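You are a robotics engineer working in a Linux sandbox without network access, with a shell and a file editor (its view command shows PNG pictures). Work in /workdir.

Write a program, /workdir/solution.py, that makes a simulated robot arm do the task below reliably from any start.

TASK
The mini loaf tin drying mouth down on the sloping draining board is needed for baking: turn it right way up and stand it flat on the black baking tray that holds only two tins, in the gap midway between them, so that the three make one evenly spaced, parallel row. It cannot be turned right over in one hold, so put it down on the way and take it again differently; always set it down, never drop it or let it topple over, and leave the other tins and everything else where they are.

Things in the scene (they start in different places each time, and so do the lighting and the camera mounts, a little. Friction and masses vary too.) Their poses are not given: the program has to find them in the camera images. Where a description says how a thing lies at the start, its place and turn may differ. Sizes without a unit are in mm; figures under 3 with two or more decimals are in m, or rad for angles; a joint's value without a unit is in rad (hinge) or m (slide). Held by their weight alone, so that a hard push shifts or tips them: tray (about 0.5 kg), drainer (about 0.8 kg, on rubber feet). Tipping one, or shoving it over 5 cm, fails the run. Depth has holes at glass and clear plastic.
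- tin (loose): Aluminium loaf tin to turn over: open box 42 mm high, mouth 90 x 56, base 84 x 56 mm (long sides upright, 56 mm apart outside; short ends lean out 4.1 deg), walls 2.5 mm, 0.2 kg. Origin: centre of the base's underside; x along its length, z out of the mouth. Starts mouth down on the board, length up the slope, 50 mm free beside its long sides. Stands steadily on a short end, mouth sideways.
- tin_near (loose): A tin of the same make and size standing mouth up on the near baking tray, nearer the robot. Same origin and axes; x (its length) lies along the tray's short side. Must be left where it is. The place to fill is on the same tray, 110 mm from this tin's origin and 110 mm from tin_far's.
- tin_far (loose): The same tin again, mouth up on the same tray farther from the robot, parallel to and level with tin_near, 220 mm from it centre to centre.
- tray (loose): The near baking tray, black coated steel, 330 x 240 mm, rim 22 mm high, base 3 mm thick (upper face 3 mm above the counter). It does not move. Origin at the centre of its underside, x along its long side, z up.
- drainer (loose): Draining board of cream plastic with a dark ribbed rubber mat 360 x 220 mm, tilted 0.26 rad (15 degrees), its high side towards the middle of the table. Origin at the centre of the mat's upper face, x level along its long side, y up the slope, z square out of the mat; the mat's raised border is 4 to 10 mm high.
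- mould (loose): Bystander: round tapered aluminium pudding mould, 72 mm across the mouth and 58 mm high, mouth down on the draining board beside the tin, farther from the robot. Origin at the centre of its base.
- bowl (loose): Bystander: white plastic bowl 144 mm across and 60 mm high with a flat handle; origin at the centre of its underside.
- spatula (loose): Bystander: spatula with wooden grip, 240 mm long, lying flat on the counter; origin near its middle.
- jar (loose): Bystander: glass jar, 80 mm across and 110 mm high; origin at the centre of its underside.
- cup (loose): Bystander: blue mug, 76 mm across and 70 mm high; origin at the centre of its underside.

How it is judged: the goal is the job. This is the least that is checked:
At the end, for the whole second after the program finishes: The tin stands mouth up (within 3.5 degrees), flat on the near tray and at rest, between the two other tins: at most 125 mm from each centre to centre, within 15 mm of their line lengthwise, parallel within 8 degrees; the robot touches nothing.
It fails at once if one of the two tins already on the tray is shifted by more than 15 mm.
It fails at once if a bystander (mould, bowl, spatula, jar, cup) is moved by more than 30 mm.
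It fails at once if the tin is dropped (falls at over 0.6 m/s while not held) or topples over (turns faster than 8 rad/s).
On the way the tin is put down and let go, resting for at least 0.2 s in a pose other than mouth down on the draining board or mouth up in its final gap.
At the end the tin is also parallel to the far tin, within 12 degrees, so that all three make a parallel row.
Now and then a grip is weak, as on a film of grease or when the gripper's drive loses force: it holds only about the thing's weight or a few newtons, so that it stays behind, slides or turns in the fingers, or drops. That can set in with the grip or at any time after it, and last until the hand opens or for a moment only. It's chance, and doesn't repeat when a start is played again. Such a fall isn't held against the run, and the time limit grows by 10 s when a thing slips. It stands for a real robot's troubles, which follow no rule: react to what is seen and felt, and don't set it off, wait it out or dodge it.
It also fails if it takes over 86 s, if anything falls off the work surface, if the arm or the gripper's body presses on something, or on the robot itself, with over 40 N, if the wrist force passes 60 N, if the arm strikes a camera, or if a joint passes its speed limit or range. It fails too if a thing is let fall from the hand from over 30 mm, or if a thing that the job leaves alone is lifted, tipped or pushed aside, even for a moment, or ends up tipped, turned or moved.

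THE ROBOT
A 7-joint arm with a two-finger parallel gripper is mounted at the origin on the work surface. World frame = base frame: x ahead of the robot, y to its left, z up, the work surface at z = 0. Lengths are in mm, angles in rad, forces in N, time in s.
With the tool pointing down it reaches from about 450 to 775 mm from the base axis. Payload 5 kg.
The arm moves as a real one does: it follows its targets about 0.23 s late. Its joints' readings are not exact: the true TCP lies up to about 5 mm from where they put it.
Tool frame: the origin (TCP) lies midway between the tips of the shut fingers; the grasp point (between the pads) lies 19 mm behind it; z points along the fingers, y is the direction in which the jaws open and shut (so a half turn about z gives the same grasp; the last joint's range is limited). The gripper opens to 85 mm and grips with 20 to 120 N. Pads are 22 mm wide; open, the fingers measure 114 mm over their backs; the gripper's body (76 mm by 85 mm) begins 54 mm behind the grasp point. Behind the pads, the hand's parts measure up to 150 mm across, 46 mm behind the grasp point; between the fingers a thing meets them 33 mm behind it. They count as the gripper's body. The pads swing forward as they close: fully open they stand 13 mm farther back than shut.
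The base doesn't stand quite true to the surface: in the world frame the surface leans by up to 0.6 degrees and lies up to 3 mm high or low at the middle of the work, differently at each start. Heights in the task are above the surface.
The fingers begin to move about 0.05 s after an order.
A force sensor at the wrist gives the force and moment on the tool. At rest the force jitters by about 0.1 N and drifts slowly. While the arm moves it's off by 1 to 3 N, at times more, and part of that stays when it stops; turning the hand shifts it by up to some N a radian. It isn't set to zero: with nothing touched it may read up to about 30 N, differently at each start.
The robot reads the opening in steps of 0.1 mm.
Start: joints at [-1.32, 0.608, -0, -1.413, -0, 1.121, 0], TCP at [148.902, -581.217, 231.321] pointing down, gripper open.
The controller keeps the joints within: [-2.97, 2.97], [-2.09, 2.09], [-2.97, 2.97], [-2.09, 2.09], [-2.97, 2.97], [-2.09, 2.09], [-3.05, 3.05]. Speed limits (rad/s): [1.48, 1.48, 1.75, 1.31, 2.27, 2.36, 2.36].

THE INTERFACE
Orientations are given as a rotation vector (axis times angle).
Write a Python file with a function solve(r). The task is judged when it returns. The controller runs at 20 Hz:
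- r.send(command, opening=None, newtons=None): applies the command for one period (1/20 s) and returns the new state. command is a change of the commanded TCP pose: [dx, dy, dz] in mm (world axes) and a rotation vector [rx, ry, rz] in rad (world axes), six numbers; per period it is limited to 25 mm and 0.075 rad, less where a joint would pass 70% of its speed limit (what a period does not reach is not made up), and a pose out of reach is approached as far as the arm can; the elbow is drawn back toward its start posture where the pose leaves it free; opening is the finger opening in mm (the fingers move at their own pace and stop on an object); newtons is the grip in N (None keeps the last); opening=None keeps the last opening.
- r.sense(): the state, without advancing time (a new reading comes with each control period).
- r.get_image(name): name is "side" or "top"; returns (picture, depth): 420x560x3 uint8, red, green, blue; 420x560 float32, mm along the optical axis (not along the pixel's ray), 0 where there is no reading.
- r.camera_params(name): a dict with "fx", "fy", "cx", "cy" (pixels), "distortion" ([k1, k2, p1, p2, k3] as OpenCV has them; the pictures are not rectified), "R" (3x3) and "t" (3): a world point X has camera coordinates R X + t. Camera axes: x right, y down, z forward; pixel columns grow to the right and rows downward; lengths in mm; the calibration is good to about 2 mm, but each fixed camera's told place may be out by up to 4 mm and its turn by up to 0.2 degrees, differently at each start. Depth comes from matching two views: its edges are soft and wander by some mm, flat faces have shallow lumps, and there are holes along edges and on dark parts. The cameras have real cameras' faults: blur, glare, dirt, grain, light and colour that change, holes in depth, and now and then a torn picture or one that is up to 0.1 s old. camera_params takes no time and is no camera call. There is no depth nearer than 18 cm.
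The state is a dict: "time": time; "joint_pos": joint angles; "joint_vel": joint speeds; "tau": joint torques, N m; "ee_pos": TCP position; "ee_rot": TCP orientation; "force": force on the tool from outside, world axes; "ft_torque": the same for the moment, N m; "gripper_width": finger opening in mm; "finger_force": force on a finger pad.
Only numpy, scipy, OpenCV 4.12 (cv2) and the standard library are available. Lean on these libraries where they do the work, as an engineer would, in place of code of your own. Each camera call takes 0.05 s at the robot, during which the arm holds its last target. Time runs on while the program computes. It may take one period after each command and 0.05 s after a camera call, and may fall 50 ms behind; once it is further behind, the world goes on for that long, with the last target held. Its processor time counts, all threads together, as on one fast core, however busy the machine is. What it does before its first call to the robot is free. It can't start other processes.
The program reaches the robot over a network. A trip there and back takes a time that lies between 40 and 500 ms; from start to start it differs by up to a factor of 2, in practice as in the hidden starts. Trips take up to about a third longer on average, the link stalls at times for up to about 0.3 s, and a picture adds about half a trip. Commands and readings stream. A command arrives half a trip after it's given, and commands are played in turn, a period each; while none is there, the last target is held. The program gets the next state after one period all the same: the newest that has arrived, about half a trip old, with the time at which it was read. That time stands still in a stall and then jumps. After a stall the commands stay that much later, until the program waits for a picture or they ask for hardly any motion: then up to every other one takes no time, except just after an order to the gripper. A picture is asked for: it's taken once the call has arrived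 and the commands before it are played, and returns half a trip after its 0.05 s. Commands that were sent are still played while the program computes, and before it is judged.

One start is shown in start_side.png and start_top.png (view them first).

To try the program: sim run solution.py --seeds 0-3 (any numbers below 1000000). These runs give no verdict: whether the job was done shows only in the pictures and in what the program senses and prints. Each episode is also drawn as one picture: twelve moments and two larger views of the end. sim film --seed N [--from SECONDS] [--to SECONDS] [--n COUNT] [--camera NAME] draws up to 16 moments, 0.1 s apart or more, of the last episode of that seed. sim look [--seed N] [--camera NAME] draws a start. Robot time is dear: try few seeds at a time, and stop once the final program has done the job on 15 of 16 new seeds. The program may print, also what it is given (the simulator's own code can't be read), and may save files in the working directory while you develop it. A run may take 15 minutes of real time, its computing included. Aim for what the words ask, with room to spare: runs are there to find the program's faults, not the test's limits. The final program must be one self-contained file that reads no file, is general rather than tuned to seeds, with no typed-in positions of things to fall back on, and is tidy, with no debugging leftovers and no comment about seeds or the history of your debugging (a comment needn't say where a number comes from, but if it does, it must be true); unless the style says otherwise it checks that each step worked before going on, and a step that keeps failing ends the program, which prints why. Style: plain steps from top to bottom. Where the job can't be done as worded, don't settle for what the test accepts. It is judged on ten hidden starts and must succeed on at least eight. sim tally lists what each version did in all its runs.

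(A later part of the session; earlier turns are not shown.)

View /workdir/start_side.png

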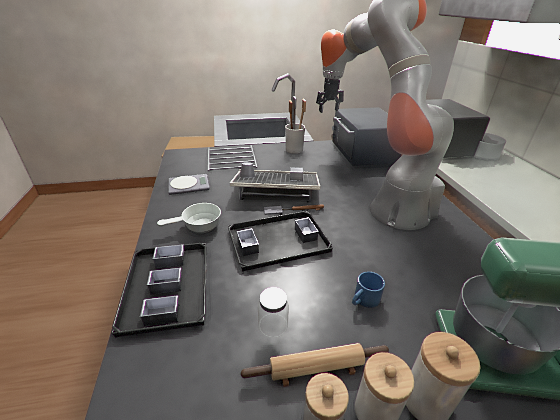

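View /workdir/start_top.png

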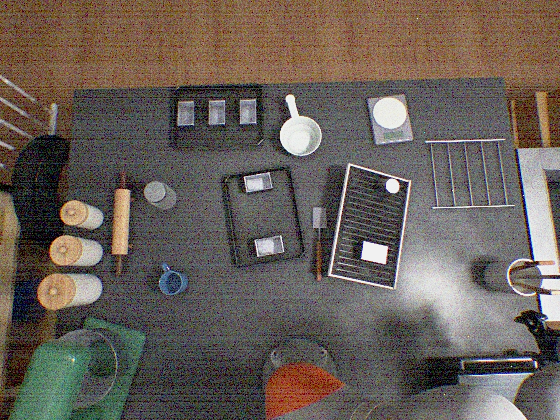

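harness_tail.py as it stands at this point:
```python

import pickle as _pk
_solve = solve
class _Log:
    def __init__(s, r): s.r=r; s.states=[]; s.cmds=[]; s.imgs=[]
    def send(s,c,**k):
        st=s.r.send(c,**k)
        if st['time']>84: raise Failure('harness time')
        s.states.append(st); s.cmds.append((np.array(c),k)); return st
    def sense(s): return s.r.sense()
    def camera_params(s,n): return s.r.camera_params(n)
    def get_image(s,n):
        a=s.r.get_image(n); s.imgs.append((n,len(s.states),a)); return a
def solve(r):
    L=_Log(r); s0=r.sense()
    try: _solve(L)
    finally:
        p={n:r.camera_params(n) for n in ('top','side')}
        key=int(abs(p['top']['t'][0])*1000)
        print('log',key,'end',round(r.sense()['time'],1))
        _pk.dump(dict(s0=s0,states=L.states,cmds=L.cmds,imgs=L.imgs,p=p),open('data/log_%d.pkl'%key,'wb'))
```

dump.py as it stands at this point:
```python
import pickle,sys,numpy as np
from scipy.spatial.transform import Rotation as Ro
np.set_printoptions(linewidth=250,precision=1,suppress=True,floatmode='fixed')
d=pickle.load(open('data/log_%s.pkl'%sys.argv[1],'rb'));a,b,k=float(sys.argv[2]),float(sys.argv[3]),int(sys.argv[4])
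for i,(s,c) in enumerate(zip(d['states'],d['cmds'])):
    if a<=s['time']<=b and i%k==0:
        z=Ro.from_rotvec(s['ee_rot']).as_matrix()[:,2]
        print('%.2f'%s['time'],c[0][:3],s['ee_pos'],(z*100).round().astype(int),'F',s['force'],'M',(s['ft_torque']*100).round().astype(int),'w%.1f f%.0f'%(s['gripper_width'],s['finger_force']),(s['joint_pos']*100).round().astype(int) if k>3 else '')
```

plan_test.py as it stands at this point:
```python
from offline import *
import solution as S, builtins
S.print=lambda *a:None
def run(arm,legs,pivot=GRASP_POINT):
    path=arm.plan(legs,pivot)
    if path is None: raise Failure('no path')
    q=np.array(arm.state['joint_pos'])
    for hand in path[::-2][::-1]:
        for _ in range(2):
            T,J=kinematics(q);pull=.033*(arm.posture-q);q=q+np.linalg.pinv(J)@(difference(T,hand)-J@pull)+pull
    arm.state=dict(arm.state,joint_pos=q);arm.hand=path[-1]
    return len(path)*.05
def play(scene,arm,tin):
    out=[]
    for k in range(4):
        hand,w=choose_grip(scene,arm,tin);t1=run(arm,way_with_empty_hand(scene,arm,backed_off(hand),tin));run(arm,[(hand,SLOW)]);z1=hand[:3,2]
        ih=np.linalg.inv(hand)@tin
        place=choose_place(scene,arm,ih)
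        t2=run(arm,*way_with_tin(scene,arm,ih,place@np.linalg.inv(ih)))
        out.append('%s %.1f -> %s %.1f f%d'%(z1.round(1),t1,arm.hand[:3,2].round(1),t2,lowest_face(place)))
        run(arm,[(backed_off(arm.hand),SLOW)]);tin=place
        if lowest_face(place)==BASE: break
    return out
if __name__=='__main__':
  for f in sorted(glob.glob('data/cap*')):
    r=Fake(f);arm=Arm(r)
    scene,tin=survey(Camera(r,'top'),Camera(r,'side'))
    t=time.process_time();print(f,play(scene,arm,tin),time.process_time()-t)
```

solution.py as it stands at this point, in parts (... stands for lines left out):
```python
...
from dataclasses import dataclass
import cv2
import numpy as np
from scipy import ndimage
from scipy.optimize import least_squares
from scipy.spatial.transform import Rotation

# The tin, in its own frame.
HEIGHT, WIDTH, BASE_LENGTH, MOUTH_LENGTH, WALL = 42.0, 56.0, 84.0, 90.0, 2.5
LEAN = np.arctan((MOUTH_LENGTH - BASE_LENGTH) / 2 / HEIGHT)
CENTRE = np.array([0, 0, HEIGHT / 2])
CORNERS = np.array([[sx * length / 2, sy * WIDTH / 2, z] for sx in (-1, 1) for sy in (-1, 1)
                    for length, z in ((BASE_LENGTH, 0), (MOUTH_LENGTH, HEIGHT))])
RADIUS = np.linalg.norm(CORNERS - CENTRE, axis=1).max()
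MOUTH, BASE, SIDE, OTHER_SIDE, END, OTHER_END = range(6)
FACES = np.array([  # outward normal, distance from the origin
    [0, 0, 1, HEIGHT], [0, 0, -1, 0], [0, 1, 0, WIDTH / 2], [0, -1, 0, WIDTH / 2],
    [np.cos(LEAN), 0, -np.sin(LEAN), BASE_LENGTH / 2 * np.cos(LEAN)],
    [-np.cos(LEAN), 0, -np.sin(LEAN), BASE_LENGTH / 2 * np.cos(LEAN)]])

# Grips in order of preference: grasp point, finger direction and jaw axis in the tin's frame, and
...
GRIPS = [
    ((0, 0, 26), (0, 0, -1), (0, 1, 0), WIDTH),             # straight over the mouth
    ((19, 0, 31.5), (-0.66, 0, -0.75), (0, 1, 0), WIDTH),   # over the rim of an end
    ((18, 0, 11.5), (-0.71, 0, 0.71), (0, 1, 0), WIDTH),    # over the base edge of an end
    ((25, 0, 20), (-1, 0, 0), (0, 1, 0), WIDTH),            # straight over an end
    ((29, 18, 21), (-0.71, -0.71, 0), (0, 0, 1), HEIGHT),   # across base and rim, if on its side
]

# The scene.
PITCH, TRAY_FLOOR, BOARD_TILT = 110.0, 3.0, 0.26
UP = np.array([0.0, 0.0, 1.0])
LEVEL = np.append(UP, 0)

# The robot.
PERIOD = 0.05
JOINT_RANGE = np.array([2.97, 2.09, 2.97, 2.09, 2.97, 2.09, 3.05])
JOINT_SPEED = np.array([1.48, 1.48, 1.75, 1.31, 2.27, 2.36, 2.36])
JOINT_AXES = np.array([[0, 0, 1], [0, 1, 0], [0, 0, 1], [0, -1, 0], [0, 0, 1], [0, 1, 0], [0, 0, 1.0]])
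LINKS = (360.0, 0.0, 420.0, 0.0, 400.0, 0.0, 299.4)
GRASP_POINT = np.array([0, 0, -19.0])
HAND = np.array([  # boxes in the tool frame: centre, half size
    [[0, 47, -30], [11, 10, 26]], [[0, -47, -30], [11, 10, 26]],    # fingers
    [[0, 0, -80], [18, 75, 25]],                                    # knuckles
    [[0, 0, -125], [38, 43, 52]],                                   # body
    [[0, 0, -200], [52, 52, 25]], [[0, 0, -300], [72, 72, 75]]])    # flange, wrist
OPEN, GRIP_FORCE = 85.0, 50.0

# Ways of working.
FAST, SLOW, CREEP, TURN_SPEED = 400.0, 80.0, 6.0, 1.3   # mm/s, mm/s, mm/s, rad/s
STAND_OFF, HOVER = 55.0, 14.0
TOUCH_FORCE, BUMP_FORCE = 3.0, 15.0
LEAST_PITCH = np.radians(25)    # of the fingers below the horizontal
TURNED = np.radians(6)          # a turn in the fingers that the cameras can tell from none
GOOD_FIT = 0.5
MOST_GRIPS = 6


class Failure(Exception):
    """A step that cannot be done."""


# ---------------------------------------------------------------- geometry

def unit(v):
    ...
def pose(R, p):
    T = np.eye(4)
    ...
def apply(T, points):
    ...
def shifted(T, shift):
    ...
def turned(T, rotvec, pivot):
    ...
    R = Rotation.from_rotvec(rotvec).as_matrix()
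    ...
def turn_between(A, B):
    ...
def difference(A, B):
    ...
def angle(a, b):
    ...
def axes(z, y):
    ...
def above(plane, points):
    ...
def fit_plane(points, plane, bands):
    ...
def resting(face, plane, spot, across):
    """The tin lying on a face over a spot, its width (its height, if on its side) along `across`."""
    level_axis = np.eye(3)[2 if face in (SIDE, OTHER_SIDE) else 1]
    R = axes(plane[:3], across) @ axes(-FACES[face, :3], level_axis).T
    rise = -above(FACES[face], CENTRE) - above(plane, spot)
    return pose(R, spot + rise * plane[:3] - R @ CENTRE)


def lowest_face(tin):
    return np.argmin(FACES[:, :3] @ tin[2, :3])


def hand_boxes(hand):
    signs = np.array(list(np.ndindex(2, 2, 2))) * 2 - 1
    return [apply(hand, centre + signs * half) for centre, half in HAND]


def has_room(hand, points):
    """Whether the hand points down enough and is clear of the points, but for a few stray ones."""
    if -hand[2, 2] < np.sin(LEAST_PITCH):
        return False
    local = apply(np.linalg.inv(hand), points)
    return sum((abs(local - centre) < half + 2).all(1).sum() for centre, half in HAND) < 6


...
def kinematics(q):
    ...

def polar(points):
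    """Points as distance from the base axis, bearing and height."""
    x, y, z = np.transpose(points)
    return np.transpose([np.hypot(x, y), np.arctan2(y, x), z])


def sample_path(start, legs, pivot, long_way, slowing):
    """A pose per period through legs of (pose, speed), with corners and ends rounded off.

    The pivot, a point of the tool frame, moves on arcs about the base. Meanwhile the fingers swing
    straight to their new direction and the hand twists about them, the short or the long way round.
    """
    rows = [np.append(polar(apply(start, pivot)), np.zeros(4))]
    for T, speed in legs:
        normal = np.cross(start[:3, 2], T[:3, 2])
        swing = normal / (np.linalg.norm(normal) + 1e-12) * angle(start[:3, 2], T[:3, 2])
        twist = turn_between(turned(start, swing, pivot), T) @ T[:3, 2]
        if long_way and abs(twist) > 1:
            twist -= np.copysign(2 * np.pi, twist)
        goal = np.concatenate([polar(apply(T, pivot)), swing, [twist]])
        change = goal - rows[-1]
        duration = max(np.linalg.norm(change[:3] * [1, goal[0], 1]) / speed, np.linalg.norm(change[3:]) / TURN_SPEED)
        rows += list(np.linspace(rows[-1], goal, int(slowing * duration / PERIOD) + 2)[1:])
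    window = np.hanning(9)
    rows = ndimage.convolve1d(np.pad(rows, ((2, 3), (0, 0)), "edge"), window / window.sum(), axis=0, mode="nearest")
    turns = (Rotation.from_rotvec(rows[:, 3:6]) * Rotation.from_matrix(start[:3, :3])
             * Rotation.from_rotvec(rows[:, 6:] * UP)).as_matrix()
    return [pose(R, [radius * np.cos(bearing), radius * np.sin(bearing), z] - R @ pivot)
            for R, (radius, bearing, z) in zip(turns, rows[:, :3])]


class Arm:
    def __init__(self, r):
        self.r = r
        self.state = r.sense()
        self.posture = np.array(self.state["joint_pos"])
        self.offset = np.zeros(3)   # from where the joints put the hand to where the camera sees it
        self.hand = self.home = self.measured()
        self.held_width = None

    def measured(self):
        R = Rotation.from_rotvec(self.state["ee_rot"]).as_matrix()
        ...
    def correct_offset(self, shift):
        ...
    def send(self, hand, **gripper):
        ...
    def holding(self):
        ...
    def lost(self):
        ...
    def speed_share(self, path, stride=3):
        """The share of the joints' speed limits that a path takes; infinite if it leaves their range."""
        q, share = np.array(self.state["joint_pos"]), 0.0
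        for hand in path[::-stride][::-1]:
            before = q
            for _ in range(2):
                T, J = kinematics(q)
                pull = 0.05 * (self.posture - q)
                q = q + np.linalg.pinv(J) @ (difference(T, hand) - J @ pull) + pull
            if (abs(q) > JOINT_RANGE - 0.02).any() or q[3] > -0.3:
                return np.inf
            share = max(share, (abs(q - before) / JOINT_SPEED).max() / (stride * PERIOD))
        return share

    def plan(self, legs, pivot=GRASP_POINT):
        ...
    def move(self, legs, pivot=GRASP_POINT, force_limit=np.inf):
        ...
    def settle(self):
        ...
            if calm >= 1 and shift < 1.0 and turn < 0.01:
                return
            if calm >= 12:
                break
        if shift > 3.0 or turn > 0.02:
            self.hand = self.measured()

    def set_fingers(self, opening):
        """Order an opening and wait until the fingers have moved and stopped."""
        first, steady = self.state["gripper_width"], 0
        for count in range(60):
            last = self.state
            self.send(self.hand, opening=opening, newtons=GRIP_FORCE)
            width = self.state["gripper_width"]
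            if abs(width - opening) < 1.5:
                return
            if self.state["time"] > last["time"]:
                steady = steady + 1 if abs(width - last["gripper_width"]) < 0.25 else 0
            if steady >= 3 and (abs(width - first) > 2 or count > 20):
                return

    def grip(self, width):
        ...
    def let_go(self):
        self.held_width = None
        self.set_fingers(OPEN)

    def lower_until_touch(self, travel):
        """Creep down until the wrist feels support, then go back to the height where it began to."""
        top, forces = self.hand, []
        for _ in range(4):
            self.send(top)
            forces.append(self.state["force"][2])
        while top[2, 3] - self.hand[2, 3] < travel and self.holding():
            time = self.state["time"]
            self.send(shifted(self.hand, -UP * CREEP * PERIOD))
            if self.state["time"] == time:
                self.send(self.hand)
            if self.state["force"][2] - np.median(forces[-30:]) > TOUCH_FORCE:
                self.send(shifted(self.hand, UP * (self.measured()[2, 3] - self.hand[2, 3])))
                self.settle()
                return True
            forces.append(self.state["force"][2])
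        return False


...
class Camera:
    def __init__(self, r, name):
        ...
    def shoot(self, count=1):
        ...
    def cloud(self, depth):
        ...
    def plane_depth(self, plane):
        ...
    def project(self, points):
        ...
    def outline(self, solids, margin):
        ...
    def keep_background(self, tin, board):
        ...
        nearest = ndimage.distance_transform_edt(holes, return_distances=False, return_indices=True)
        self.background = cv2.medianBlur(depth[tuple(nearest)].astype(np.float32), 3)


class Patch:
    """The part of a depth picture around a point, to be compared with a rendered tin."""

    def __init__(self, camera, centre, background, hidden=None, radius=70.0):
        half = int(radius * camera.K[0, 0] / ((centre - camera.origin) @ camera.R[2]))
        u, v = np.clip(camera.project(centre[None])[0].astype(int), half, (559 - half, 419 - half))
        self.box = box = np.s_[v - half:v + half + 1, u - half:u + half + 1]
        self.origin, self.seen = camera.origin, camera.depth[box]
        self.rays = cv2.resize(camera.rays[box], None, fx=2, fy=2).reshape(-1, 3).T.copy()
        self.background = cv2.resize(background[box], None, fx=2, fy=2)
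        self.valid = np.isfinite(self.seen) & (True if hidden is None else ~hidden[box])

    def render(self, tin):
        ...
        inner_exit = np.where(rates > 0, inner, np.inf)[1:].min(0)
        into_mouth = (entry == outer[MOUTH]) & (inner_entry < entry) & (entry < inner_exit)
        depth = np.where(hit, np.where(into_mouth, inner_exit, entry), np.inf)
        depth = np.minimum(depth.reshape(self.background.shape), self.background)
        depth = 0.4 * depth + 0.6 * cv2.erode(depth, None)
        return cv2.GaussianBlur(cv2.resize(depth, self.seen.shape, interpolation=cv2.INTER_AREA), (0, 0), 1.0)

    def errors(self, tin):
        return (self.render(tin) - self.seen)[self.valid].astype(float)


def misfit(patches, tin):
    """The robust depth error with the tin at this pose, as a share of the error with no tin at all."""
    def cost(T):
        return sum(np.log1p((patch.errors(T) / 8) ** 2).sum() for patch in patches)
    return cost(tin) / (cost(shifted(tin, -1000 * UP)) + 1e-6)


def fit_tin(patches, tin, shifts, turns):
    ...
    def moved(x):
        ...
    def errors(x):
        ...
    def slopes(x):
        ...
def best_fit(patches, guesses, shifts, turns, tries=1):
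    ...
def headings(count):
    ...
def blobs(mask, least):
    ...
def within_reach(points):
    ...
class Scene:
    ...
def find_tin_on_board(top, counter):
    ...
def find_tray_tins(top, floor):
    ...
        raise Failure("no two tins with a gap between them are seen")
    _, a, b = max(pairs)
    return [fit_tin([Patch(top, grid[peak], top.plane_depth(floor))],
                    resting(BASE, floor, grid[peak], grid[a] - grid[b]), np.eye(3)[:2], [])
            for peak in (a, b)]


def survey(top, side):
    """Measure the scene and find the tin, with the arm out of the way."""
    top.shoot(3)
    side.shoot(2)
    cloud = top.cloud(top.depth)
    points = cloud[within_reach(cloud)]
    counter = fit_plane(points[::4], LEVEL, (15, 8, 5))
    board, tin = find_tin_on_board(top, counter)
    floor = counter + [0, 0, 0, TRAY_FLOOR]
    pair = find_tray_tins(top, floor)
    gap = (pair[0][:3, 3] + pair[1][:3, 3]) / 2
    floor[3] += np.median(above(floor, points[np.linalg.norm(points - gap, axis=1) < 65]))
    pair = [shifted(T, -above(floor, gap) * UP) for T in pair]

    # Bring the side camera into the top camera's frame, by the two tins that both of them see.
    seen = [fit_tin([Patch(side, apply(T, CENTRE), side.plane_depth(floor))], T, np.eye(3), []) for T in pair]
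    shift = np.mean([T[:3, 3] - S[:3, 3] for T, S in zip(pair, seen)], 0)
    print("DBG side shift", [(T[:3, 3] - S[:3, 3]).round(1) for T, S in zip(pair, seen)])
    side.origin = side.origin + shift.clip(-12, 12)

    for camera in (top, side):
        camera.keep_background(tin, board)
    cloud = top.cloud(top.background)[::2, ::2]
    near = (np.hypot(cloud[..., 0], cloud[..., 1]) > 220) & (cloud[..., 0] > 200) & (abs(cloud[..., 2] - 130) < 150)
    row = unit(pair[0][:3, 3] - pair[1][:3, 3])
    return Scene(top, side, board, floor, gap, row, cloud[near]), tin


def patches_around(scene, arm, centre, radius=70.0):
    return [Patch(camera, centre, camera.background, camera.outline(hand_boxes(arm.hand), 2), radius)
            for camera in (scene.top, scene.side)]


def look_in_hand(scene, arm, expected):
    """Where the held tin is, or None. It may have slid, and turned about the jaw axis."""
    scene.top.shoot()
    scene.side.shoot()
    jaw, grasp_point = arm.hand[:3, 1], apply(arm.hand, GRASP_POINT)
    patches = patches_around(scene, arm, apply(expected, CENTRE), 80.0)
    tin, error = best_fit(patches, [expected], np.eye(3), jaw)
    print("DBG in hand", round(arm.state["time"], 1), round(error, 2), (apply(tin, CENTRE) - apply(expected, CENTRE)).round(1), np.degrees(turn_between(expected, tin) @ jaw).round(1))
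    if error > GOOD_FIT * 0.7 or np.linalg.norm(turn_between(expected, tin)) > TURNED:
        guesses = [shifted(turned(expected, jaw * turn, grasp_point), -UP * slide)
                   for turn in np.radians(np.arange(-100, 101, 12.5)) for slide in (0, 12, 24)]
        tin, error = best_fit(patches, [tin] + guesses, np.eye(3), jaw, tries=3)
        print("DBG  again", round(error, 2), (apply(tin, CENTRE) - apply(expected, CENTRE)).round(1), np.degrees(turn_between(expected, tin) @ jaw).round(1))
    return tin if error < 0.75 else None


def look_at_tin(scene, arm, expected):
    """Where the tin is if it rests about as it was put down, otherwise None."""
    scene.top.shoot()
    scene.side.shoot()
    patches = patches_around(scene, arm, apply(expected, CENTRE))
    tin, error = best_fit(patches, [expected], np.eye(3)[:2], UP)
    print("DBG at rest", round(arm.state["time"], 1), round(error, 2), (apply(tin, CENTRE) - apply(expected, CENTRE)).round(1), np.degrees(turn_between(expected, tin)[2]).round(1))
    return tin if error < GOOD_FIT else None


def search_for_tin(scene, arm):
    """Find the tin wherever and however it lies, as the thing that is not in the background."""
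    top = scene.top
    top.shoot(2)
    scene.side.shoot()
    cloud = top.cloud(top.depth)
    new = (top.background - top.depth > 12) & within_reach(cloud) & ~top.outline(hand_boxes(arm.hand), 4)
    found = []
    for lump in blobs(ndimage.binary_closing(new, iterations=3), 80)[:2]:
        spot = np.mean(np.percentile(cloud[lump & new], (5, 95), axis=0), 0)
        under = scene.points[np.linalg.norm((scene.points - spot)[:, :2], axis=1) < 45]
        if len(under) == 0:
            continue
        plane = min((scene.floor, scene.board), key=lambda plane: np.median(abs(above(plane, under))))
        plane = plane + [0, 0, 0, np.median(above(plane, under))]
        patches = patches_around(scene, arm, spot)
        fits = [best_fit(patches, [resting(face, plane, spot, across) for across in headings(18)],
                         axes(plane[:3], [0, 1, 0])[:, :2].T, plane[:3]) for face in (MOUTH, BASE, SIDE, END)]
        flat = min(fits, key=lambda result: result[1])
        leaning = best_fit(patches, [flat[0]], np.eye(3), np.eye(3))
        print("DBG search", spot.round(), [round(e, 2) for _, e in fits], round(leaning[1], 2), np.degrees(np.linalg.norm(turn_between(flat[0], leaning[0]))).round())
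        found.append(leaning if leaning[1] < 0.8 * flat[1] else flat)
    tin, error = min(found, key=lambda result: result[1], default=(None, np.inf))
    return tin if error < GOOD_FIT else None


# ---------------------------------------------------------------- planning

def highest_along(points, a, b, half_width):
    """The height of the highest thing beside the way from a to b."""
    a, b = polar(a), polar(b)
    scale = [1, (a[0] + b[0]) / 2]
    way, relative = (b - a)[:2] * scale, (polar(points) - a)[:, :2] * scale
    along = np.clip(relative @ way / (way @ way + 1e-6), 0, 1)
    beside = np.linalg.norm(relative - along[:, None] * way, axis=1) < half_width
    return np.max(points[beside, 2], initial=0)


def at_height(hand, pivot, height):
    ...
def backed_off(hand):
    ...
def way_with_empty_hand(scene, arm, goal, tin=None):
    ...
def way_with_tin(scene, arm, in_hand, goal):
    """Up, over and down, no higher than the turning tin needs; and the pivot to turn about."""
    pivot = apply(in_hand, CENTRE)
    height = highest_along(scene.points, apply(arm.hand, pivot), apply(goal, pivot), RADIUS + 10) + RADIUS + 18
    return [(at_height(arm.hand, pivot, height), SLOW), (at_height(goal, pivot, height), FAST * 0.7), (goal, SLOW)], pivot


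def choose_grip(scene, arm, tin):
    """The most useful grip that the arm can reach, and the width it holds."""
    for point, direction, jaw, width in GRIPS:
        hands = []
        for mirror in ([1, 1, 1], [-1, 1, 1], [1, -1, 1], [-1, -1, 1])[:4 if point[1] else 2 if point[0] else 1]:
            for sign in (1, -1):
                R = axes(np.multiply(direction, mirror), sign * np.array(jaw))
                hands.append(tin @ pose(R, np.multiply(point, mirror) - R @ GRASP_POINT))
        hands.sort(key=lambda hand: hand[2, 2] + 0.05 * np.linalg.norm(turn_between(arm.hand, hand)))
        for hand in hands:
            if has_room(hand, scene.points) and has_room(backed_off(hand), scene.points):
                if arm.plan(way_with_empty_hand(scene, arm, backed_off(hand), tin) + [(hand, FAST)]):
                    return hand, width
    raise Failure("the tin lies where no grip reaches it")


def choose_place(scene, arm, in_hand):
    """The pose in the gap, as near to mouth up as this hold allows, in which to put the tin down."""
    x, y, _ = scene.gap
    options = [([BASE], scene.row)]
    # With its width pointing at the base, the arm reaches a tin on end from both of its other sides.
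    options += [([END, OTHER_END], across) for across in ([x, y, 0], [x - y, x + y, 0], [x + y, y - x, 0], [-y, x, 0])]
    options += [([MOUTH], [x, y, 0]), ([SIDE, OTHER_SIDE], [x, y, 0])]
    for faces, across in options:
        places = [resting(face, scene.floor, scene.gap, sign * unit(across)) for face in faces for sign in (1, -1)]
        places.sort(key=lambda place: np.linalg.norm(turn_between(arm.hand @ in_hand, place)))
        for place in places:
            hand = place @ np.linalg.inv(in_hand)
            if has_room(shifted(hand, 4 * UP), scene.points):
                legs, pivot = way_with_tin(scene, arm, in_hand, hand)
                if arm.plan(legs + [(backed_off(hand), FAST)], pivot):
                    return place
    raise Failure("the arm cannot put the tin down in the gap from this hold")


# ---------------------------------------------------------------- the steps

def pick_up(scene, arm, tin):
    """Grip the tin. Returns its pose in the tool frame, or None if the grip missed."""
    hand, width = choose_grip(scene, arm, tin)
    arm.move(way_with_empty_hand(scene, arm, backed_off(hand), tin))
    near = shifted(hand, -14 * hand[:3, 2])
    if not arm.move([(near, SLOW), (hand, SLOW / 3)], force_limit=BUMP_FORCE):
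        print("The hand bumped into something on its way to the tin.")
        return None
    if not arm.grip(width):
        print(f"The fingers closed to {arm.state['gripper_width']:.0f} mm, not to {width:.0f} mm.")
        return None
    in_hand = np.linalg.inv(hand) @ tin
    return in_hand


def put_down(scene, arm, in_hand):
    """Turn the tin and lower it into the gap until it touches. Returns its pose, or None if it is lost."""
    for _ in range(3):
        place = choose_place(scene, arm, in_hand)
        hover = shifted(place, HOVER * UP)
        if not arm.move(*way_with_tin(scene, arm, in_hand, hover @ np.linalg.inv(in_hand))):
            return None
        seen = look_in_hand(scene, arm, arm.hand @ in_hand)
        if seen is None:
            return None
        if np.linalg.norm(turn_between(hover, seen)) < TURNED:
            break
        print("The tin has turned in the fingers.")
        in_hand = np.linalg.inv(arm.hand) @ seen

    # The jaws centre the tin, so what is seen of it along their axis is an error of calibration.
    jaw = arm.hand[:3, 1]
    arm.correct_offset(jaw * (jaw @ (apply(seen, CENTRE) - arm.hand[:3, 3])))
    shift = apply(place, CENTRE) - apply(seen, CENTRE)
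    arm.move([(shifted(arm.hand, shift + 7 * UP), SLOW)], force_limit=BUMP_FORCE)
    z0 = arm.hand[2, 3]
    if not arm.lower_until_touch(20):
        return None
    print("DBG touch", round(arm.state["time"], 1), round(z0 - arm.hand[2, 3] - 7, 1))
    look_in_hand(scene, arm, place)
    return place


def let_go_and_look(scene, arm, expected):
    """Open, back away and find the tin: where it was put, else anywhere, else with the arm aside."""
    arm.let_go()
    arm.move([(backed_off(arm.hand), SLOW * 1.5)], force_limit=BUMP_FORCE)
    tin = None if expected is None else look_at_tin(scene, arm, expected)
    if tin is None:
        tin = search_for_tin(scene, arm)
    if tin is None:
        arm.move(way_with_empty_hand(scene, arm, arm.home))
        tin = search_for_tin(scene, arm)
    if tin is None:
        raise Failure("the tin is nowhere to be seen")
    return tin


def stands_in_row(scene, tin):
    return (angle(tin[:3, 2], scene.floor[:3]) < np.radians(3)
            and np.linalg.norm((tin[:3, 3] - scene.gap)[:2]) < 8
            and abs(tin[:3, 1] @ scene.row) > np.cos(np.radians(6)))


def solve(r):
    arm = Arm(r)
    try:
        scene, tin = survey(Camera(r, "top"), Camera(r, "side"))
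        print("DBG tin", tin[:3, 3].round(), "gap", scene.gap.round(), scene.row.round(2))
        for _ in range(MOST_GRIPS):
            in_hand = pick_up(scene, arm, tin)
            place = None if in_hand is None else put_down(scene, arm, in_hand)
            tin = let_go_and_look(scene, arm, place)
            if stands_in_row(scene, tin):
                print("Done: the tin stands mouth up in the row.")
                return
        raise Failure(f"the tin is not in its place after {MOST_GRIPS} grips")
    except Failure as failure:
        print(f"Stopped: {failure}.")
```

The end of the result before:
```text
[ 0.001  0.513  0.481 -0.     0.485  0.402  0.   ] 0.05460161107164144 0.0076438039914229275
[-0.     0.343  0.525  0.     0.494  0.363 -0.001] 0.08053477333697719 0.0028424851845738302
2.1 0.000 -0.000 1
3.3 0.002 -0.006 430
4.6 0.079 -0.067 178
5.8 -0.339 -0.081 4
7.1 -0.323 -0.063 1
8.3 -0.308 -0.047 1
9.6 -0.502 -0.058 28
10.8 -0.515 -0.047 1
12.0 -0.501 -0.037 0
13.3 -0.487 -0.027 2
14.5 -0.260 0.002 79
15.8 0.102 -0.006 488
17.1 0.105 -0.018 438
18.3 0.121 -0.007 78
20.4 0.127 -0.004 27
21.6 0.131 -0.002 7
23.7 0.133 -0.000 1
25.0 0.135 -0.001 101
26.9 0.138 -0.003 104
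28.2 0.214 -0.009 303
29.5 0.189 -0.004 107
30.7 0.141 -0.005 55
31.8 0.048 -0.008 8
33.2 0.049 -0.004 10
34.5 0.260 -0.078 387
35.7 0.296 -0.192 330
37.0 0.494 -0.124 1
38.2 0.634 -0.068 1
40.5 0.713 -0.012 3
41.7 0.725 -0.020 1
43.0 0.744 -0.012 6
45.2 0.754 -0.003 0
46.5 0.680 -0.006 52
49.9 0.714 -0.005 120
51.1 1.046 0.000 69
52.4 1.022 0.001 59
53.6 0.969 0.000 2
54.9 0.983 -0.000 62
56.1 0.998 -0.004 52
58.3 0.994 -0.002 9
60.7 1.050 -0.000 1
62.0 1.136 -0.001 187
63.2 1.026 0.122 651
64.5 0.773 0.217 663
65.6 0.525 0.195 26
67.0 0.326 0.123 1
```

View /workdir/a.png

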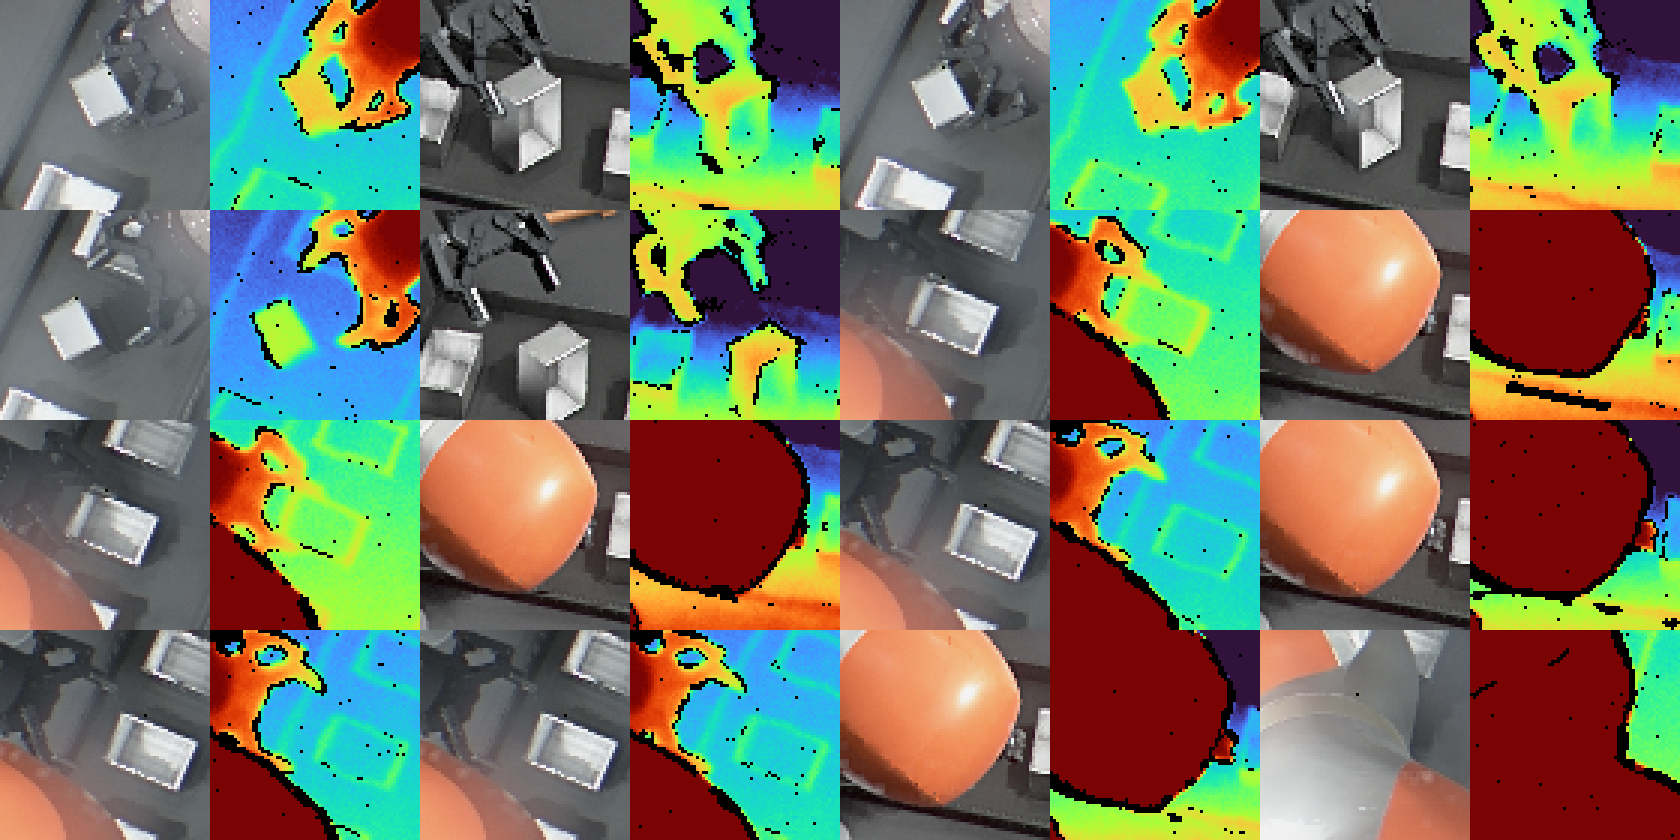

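```bash
cd /workdir; cat > ed.py <<'E'
s=open('solution.py').read()
def rep(a,b):
    global s
    assert s.count(a)==1,(s.count(a),a)
    s=s.replace(a,b)
def between(a,b,new):
    global s
    i=s.index(a);j=s.index(b,i) if b else len(s);s=s[:i]+new+s[j:]
def save(): open('solution.py','w').write(s)
E
cat > edit2.py <<'E'
from ed import *
rep('''RADIUS = np.linalg.norm(CORNERS - CENTRE, axis=1).max()
''','')
rep('''CENTRE = np.array([0, 0, HEIGHT / 2])
''','''CENTRE, CENTRE_OF_MASS = np.array([0, 0, HEIGHT / 2]), np.array([0, 0, 15.0])
''')
rep('''GRASP_POINT = ''','''ELBOW_PULL = np.array([0, 0.5, 0.5, 0.5, 0.5, 0.5, 0])   # 1/s, towards the start posture
GRASP_POINT = ''')
rep('[[0, 47, -30], [11, 10, 26]], [[0, -47, -30], [11, 10, 26]],','[[0, 43, -30], [11, 14, 26]], [[0, -43, -30], [11, 14, 26]],')
between('OPEN, GRIP_FORCE','class Failure','''OPEN = 85.0
GRIP_FORCE = 24.0   # ample for the tin's weight, and lets it give way if it is pressed on the tray

# Ways of working.
FAST, SLOW, GENTLE, CREEP = 400.0, 100.0, 30.0, 5.0     # mm/s
TURN_SPEED = 1.3                # rad/s
STAND_OFF = 55.0                # from a grip to where the open hand is clear of the tin
HAND_REACH = 62.0               # from the grasp point to the farthest part of the open fingers
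TIN_REACH = 98.0                # from the grasp point to the farthest part of a tin that has slipped
TOUCH_FORCE, BUMP_FORCE = 1.6, 12.0
LEAST_PITCH = np.radians(25)    # of the fingers below the horizontal
TURNED = np.radians(6)          # a turn in the fingers that the cameras can tell from none
GOOD_FIT = 0.55
TIME_LIMIT, TIME_PER_SLIP, TIME_PER_GRIP = 86.0, 10.0, 15.0


''')
between('def lowest_face','def hand_boxes','''def face_below(tin):
    """The face under the centre of mass: the one the tin would settle on."""
    return np.argmax(FACES[:, :3] @ tin[2, :3] / above(FACES.T, CENTRE_OF_MASS))


def lowest_edge(tin):
    """The middle of the tin's lowest edge, in its own frame."""
    return CORNERS[np.argsort(apply(tin, CORNERS)[:, 2])[:2]].mean(0)


''')
between('def has_room','# ------','')
rep('''def sample_path(start, legs, pivot, long_way, slowing):''','''def sample_path(start, legs, long_way, slowing):''')
rep('''    The pivot, a point of the tool frame, moves on arcs about the base. Meanwhile the fingers swing
    straight to their new direction and the hand twists about them, the short or the long way round.''',
'''    The grasp point moves on arcs about the base. Meanwhile the fingers swing straight to their new
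    direction and the hand twists about them, the short or the long way round.''')
rep('apply(start, pivot)','apply(start, GRASP_POINT)');rep('turned(start, swing, pivot)','turned(start, swing, 0)')
rep('apply(T, pivot)','apply(T, GRASP_POINT)');rep('z] - R @ pivot','z] - R @ GRASP_POINT')
rep('pull = 0.05 * (self.posture - q)','pull = ELBOW_PULL * (self.posture - q) * stride * PERIOD / 2')
rep('''        self.held_width = None

    def measured''','''        self.held_width = None
        self.slips = 0

    def measured''')
between('    def plan','    def set_fingers','''    def plan(self, legs):
        """A path through the legs that the joints can follow, or None."""
        for long_way in (False, True):
            share = self.speed_share(sample_path(self.hand, legs, long_way, 1.0))
            if share < 1.5:
                return sample_path(self.hand, legs, long_way, max(share / 0.6, 1.0))
        return None

    def move(self, legs, force_limit=np.inf):
        """Follow the legs to their end. Stops short, with False, on a bump or a lost tin."""
        for legs in (legs, legs[-1:]):
            path = self.plan(legs) or sample_path(self.hand, legs, False, 2.0)
            force = np.array(self.state["force"])
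            for index, hand in enumerate(path):
                self.send(hand)
                if np.linalg.norm(self.state["force"] - force) > force_limit:
                    for earlier in path[max(index - 18, 0):index][::-2]:
                        self.send(earlier)
                    self.settle()
                    return False
                if self.lost():
                    for ahead in (1, 2, 2, 3, 3, 3, 4):
                        self.send(path[min(index + ahead, len(path) - 1)])
                    self.settle()
                    return False
            if self.settle():
                return not self.lost()
        return False

    def settle(self):
        """Wait until the hand is at its target. If it stops elsewhere, take that as the target."""
        start = self.state["time"]
        while self.state["time"] < start + 2.0:
            self.send(self.hand)
            shift, turn = np.linalg.norm(difference(self.measured(), self.hand).reshape(2, 3), axis=1)
            if shift < 0.8 and turn < 0.006:
                return True
        print("DBG unsettled", shift, turn)
        self.hand = self.measured()
        return shift < 3.0 and turn < 0.02

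''')
rep('''        for _ in range(4):
            self.send(top)''','''        for _ in range(5):
            self.send(top)''')
between('        while top[2, 3]','            if self.state["force"][2] -','''        fresh = True
        while top[2, 3] - self.hand[2, 3] < travel and self.holding():
            time = self.state["time"]
            self.send(shifted(self.hand, -UP * CREEP * PERIOD * fresh))
            fresh = self.state["time"] > time   # hold still while the link stalls
''')
rep('''            forces.append(self.state["force"][2])
        return False''','''            forces.append(self.state["force"][2])
        self.settle()
        return False''')
rep('''        half = int(radius * camera.K[0, 0] / ((centre - camera.origin) @ camera.R[2]))''','''        distance = (centre - camera.origin) @ camera.R[2]
        half = int(radius * camera.K[0, 0] / distance)''')
rep('''        self.valid = np.isfinite(self.seen) & (True if hidden is None else ~hidden[box])
''','''        self.hidden = ndimage.binary_dilation(self.seen < distance - radius - 25, iterations=3)
        if hand is not None:
            self.hidden |= camera.outline(hand_boxes(hand), 2)[box]
        self.valid = np.isfinite(self.seen) & ~self.hidden
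''')
rep('background, hidden=None, radius=70.0','background, hand=None, radius=70.0')
rep('''    def errors(self, tin):''','''    def visible(self, tin):
        """The share of the tin's pixels that the arm does not hide."""
        pixels = self.render(tin) < self.render(NOWHERE) - 10
        return (pixels & ~self.hidden).sum() / max(pixels.sum(), 1)

    def errors(self, tin):''')
rep('cost(shifted(tin, -1000 * UP))','cost(NOWHERE)')
rep('''LEVEL = np.append(UP, 0)
''','''LEVEL = np.append(UP, 0)
NOWHERE = np.eye(4) - 1000 * np.eye(4, k=1) * [0, 0, 0, 1]    # a pose far below the counter
''')
rep('def survey(top, side):','def survey(arm, top, side):')
rep('''    side.origin = side.origin + shift.clip(-12, 12)
''','''    side.origin = side.origin + shift
    # Across the side camera's view the two are about as good as each other: the truth lies between.
    arm.correct_offset(side.R[0] * (side.R[0] @ shift) / 2)
''')
rep('''for T, S in zip(pair, seen)], 0)''','''for T, S in zip(pair, seen)], 0).clip(-12, 12)''')
between('    near = (np.hypot','    row = ','''    near = (cloud[..., 0] > 150) & (abs(cloud[..., 2] - 130) < 150)
    for robot_part in (np.zeros(2), arm.hand[:2, 3]):
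        near &= np.linalg.norm(cloud[..., :2] - robot_part, axis=-1) > 200
''')
between('def patches_around','def search_for_tin','''def patches_around(scene, arm, centre, radius=70.0):
    return [Patch(camera, centre, camera.background, arm.hand, radius) for camera in (scene.top, scene.side)]


def look_in_hand(scene, arm, expected):
    """Where the held tin is: it may have slid, and turned about the jaw axis. As expected if unseen."""
    scene.top.shoot()
    scene.side.shoot()
    jaw, grasp_point = arm.hand[:3, 1], apply(arm.hand, GRASP_POINT)
    patches = patches_around(scene, arm, (apply(expected, CENTRE) + grasp_point) / 2, 90.0)
    tin, error = best_fit(patches, [expected], np.eye(3), jaw)
    print("DBG in hand", round(arm.state["time"], 1), round(error, 2), (apply(tin, CENTRE) - apply(expected, CENTRE)).round(1), np.degrees(turn_between(expected, tin) @ jaw).round(1), [round(float(p.visible(tin)), 2) for p in patches])
    if error > 0.6 * GOOD_FIT or np.linalg.norm(turn_between(expected, tin)) > TURNED:
        guesses = [shifted(turned(expected, jaw * turn, grasp_point), -UP * slide)
                   for turn in np.radians(np.arange(-105, 106, 15)) for slide in (0, 12, 24)]
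        tin, error = best_fit(patches, [tin] + guesses, np.eye(3), jaw, tries=3)
        print("DBG  again", round(error, 2), (apply(tin, CENTRE) - apply(expected, CENTRE)).round(1), np.degrees(turn_between(expected, tin) @ jaw).round(1))
    if error > 1.3 * GOOD_FIT or max(patch.visible(tin) for patch in patches) < 0.25:
        return expected
    # The jaws centre the tin, so what is seen of it along their axis is an error of calibration.
    arm.correct_offset(jaw * np.clip(jaw @ (apply(tin, CENTRE) - grasp_point), -10, 10))
    return tin


def look_at_tin(scene, arm, expected):
    """Where the tin is if it rests about as it was put down, otherwise None."""
    scene.top.shoot()
    scene.side.shoot()
    patches = patches_around(scene, arm, apply(expected, CENTRE))
    tin, error = best_fit(patches, [expected], np.eye(3)[:2], UP)
    print("DBG at rest", round(arm.state["time"], 1), round(error, 2), (apply(tin, CENTRE) - apply(expected, CENTRE)).round(1), np.degrees(turn_between(expected, tin)[2]).round(1), [round(float(p.visible(tin)), 2) for p in patches])
    return tin if error < GOOD_FIT and max(patch.visible(tin) for patch in patches) > 0.6 else None


''')
rep('''        found.append(leaning if leaning[1] < 0.8 * flat[1] else flat)
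''','''        leans = leaning[1] < 0.85 * flat[1] and angle(leaning[0][2, :3], flat[0][2, :3]) > TURNED
        if patches[0].visible(flat[0]) > 0.8:
            found.append(leaning if leans else flat)
''')
between('def highest_along','def choose_grip','''def has_room(scene, hand):
    """Whether the hand points down enough and is clear of everything, but for a few stray points."""
    if -hand[2, 2] < np.sin(LEAST_PITCH) or above(scene.floor, np.vstack(hand_boxes(hand))).min() < 0:
        return False
    local = apply(np.linalg.inv(hand), scene.points)
    return sum((abs(local - centre) < half + 2).all(1).sum() for centre, half in HAND) < 4


def clearing_height(points, start, goal, radius):
    """The height at which a ball about the grasp point clears the points all the way between two poses."""
    a, b = polar(apply(start, GRASP_POINT)), polar(apply(goal, GRASP_POINT))
    scale = [1, (a[0] + b[0]) / 2]
    way, relative = (b - a)[:2] * scale, (polar(points) - a)[:, :2] * scale
    along = np.clip(relative @ way / (way @ way + 1e-6), 0, 1)
    room = radius ** 2 - ((relative - along[:, None] * way) ** 2).sum(1)
    return np.max(points[room > 0, 2] + np.sqrt(room[room > 0]), initial=0)


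def raised(hand, height):
    """The pose with its grasp point at least at this height."""
    return shifted(hand, UP * max(height - apply(hand, GRASP_POINT)[2], 0))


def backed_off(hand):
    return shifted(hand, -STAND_OFF * hand[:3, 2])


def way_with_empty_hand(scene, arm, goal, tin=None):
    """Up, over and down to a pose."""
    points = scene.points if tin is None else np.vstack([scene.points, apply(tin, CORNERS)])
    height = clearing_height(points, arm.hand, goal, HAND_REACH + 10)
    return [(raised(arm.hand, height), FAST / 2), (raised(goal, height), FAST), (goal, FAST / 2)]


def way_with_tin(scene, arm, goal):
    """Up, over and down to above a pose, staying where the tin touches nothing even if it slips."""
    height = max(clearing_height(scene.points, arm.hand, goal, TIN_REACH), apply(arm.hand, GRASP_POINT)[2] - 30)
    hover = raised(goal, clearing_height(scene.points, goal, goal, TIN_REACH))
    return [(raised(arm.hand, height), SLOW), (raised(goal, height), FAST * 0.75), (hover, SLOW * 1.5)]


''')
rep('has_room(hand, scene.points) and has_room(backed_off(hand), scene.points)','has_room(scene, hand) and has_room(scene, backed_off(hand))')
between('            if has_room(shifted(hand, 4','    raise Failure("the arm cannot','''            if has_room(scene, hand):
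                if arm.plan(way_with_tin(scene, arm, hand) + [(hand, FAST), (backed_off(hand), FAST)]):
                    return place
''')
between('def pick_up',None,'''def pick_up(scene, arm, tin):
    """Grip the tin and lift it. Returns its pose, or None if it is not in the hand."""
    hand, width = choose_grip(scene, arm, tin)
    if not arm.move(way_with_empty_hand(scene, arm, backed_off(hand), tin)):
        print("The hand did not get to the tin.")
        return None
    if not arm.move([(shifted(hand, -16 * hand[:3, 2]), SLOW * 0.6), (hand, GENTLE)], BUMP_FORCE):
        print("The hand bumped into something on its way in.")
        return None
    if not arm.grip(width):
        print(f"The fingers closed to {arm.state['gripper_width']:.0f} mm, not to {width:.0f} mm.")
        return None
    # High enough for the fingers to be clear of the tin, should it stay behind.
    in_hand = np.linalg.inv(arm.hand) @ tin
    arm.move([(raised(arm.hand, apply(tin, CORNERS)[:, 2].max() + 35), SLOW)])
    return arm.hand @ in_hand if arm.holding() else None


def turn_over_gap(scene, arm, tin):
    """Carry the tin to above the gap, turning it. Returns its pose, or None if it is lost."""
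    for attempt in range(3):
        in_hand = np.linalg.inv(arm.hand) @ tin
        place = choose_place(scene, arm, in_hand)
        arrived = arm.move(way_with_tin(scene, arm, place @ np.linalg.inv(in_hand)))
        if arm.lost():
            return None
        tin = look_in_hand(scene, arm, arm.hand @ in_hand)
        turn = np.linalg.norm(turn_between(tin, place))
        if arrived and turn < TURNED:
            return turned(tin, turn_between(tin, place), apply(tin, CENTRE))
        print(f"The tin has turned by {np.degrees(turn):.0f} degrees in the fingers.")
        arm.slips += attempt == 0
        # The hand makes up for a small turn once. Otherwise the tin is laid flat against the tray.
        if arrived and face_below(tin) == face_below(place) and (attempt > 0 or turn > 3 * TURNED):
            break
    return tin


def put_down(scene, arm, tin):
    """Lower the tin into the gap until it stands flat. Returns its pose, or None if it is lost."""
    touching = False
    for _ in range(5):
        face, edge = face_below(tin), lowest_edge(tin)
        place = resting(face, scene.floor, scene.gap, tin[:3, 2 if face in (SIDE, OTHER_SIDE) else 1])
        tilt, height = turn_between(tin, place), above(scene.floor, apply(tin, edge))
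        in_hand = np.linalg.inv(arm.hand) @ tin
        if height > (8 if touching else 2):
            down = shifted(arm.hand, apply(place, edge) - apply(tin, edge) + 6 * UP)
            touching = arm.move([(down, GENTLE)], BUMP_FORCE / 2) and arm.lower_until_touch(13)
            print("DBG touch", touching, round(arm.state["time"], 1), round(down[2, 3] - arm.hand[2, 3] - 6, 1))
            expected = arm.hand @ in_hand
        elif np.linalg.norm(tilt) > TURNED:
            # Swing it down about the edge it stands on, letting it turn back between the pads.
            grasp_point, pivot = apply(arm.hand, GRASP_POINT), apply(tin, edge)
            arc = [apply(turned(np.eye(4), tilt * part, pivot), grasp_point) for part in (0.25, 0.5, 0.75, 1)]
            legs = [(shifted(arm.hand, point - grasp_point), GENTLE / 2) for point in arc]
            touching = arm.move(legs, BUMP_FORCE * 2)
            print("DBG tipped", touching, np.degrees(np.linalg.norm(tilt)).round())
            expected = turned(tin, tilt, pivot)
        else:
            break
        if arm.lost():
            return None
        tin = look_in_hand(scene, arm, expected)
    else:
        if height > 8:
            raise Failure("the tin cannot be lowered onto the tray")
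    return shifted(place, (apply(tin, CENTRE) - apply(place, CENTRE)) * [1, 1, 0])


def let_go_and_look(scene, arm, expected):
    """Open, back away and find the tin: where it was put, else anywhere, else with the arm aside."""
    if arm.lost():
        print("The tin is not in the fingers.")
        arm.slips += 1
    arm.let_go()
    arm.move([(backed_off(arm.hand), SLOW)], BUMP_FORCE)
    tin = None if expected is None else look_at_tin(scene, arm, expected)
    if tin is None:
        tin = search_for_tin(scene, arm)
    if tin is None:
        arm.move([(raised(arm.hand, 170), FAST / 2)] + way_with_empty_hand(scene, arm, raised(arm.home, 170))[1:])
        tin = search_for_tin(scene, arm)
    if tin is None:
        raise Failure("the tin is nowhere to be seen")
    return tin


def stands_in_row(scene, tin):
    print("DBG row", (tin[:3, 3] - scene.gap).round(1), np.degrees(np.arccos(abs(tin[:3, 1] @ scene.row))).round(1))
    return (angle(tin[:3, 2], scene.floor[:3]) < np.radians(3)
            and np.linalg.norm((tin[:3, 3] - scene.gap)[:2]) < 8
            and abs(tin[:3, 1] @ scene.row) > np.cos(np.radians(6)))


def solve(r):
    arm = Arm(r)
    try:
        scene, tin = survey(arm, Camera(r, "top"), Camera(r, "side"))
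        print("DBG tin", tin[:3, 3].round(), "gap", scene.gap.round(), scene.row.round(2))
        # Two rounds do the job: mouth down to on end, and on end to mouth up.
        while not stands_in_row(scene, tin):
            if arm.state["time"] + TIME_PER_GRIP > TIME_LIMIT + TIME_PER_SLIP * arm.slips:
                raise Failure("the tin is not in its place, and there is no time for another grip")
            tin = pick_up(scene, arm, tin)
            if tin is not None:
                tin = turn_over_gap(scene, arm, tin)
            if tin is not None:
                tin = put_down(scene, arm, tin)
            tin = let_go_and_look(scene, arm, tin)
        print("Done: the tin stands mouth up in the row.")
    except Failure as failure:
        print(f"Stopped: {failure}.")
''')
save()
E
python edit2.py
sed -i 's/survey(Camera/survey(arm,Camera/; s/,pivot=GRASP_POINT//; s/legs,pivot/legs/; s/pull=.033\*/pull=.05*ELBOW_PULL*/; s/lowest_face/face_below/g; s/run(arm,\*way_with_tin(scene,arm,ih,place@np.linalg.inv(ih)))/run(arm,way_with_tin(scene,arm,place@np.linalg.inv(ih)));run(arm,[(place@np.linalg.inv(ih),SLOW)])/' plan_test.py
OMP_NUM_THREADS=1 python plan_test.py
python - <<'E'
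s=open('/workdir/harness_tail.py').read()
s=s.replace(">84",">104")
s=s.replace("s.cmds.append((np.array(c),k)); return st","""s.cmds.append((np.array(c),k))
        if len(s.states)%40==0 or np.linalg.norm(st['force']-s.states[0]['force'])>25: s.save()
        return st
    def save(s):
        _pk.dump(dict(states=s.states[s.n:],cmds=s.cmds[s.n:],imgs=s.imgs[s.m:],p=s.p),s.f); s.f.flush(); s.n=len(s.states); s.m=len(s.imgs)""")
s=s[:s.index("def solve(r)")]+'''def solve(r):
    L=_Log(r); L.n=L.m=0; L.p={n:r.camera_params(n) for n in ('top','side')}
    key=int(abs(L.p['top']['t'][0])*1000); L.f=open('data/log_%d.pkl'%key,'wb'); print('log',key)
    try: _solve(L)
    finally: L.save()
'''
open('/workdir/harness_tail.py','w').write(s)
open('/workdir/logs.py','w').write('''import pickle
def load(k):
    f=open('data/log_%s.pkl'%k,'rb');d=dict(states=[],cmds=[],imgs=[])
    while True:
        try: c=pickle.load(f)
        except Exception: return d
        for n in ('states','cmds','imgs'): d[n]+=c[n]
        d['p']=c['p']
''')
s=open('/workdir/dump.py').read().replace("pickle.load(open('data/log_%s.pkl'%sys.argv[1],'rb'))","__import__('logs').load(sys.argv[1])")
open('/workdir/dump.py','w').write(s)
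E
```

```text
data/cap_13303.pkl ['[-0.1 -0.5 -0.9] 2.2 -> [-0.3  0.7 -0.7] 3.6 f5', '[ 0.2 -0.7 -0.7] 2.8 -> [-0.1  0.7 -0.7] 2.9 f1'] 0.36015556000000015
data/cap_24825.pkl ['[ 0.  -0.5 -0.9] 2.5 -> [-0.4  0.7 -0.7] 3.9 f5', '[ 0.3 -0.6 -0.7] 3.0 -> [-0.2 -0.6 -0.8] 2.8 f1'] 0.4061449380000002
data/cap_31705.pkl ['[-0.1  0.9 -0.5] 1.6 -> [ 0.2 -0.7 -0.7] 7.2 f4', '[-0.2  0.7 -0.7] 3.0 -> [-0.4 -0.5 -0.8] 2.1 f1'] 0.35630213200000016
data/cap_34896.pkl ['[-0.2 -0.5 -0.9] 2.1 -> [-0.2  0.7 -0.7] 3.5 f4', '[ 0.2 -0.7 -0.7] 3.0 -> [-0.1  0.7 -0.8] 2.9 f1'] 0.28124157900000046
data/cap_38350.pkl ['[-0.1 -0.5 -0.9] 2.5 -> [-0.2  0.7 -0.7] 3.5 f4', '[ 0.2 -0.7 -0.7] 3.0 -> [-0.1  0.7 -0.8] 2.7 f1'] 0.33873982900000055
data/cap_45053.pkl ['[-0.2 -0.5 -0.9] 2.5 -> [-0.4  0.6 -0.6] 3.6 f4', '[ 0.4 -0.6 -0.7] 2.9 -> [ 0.1  0.6 -0.7] 4.2 f1'] 0.398920264
```

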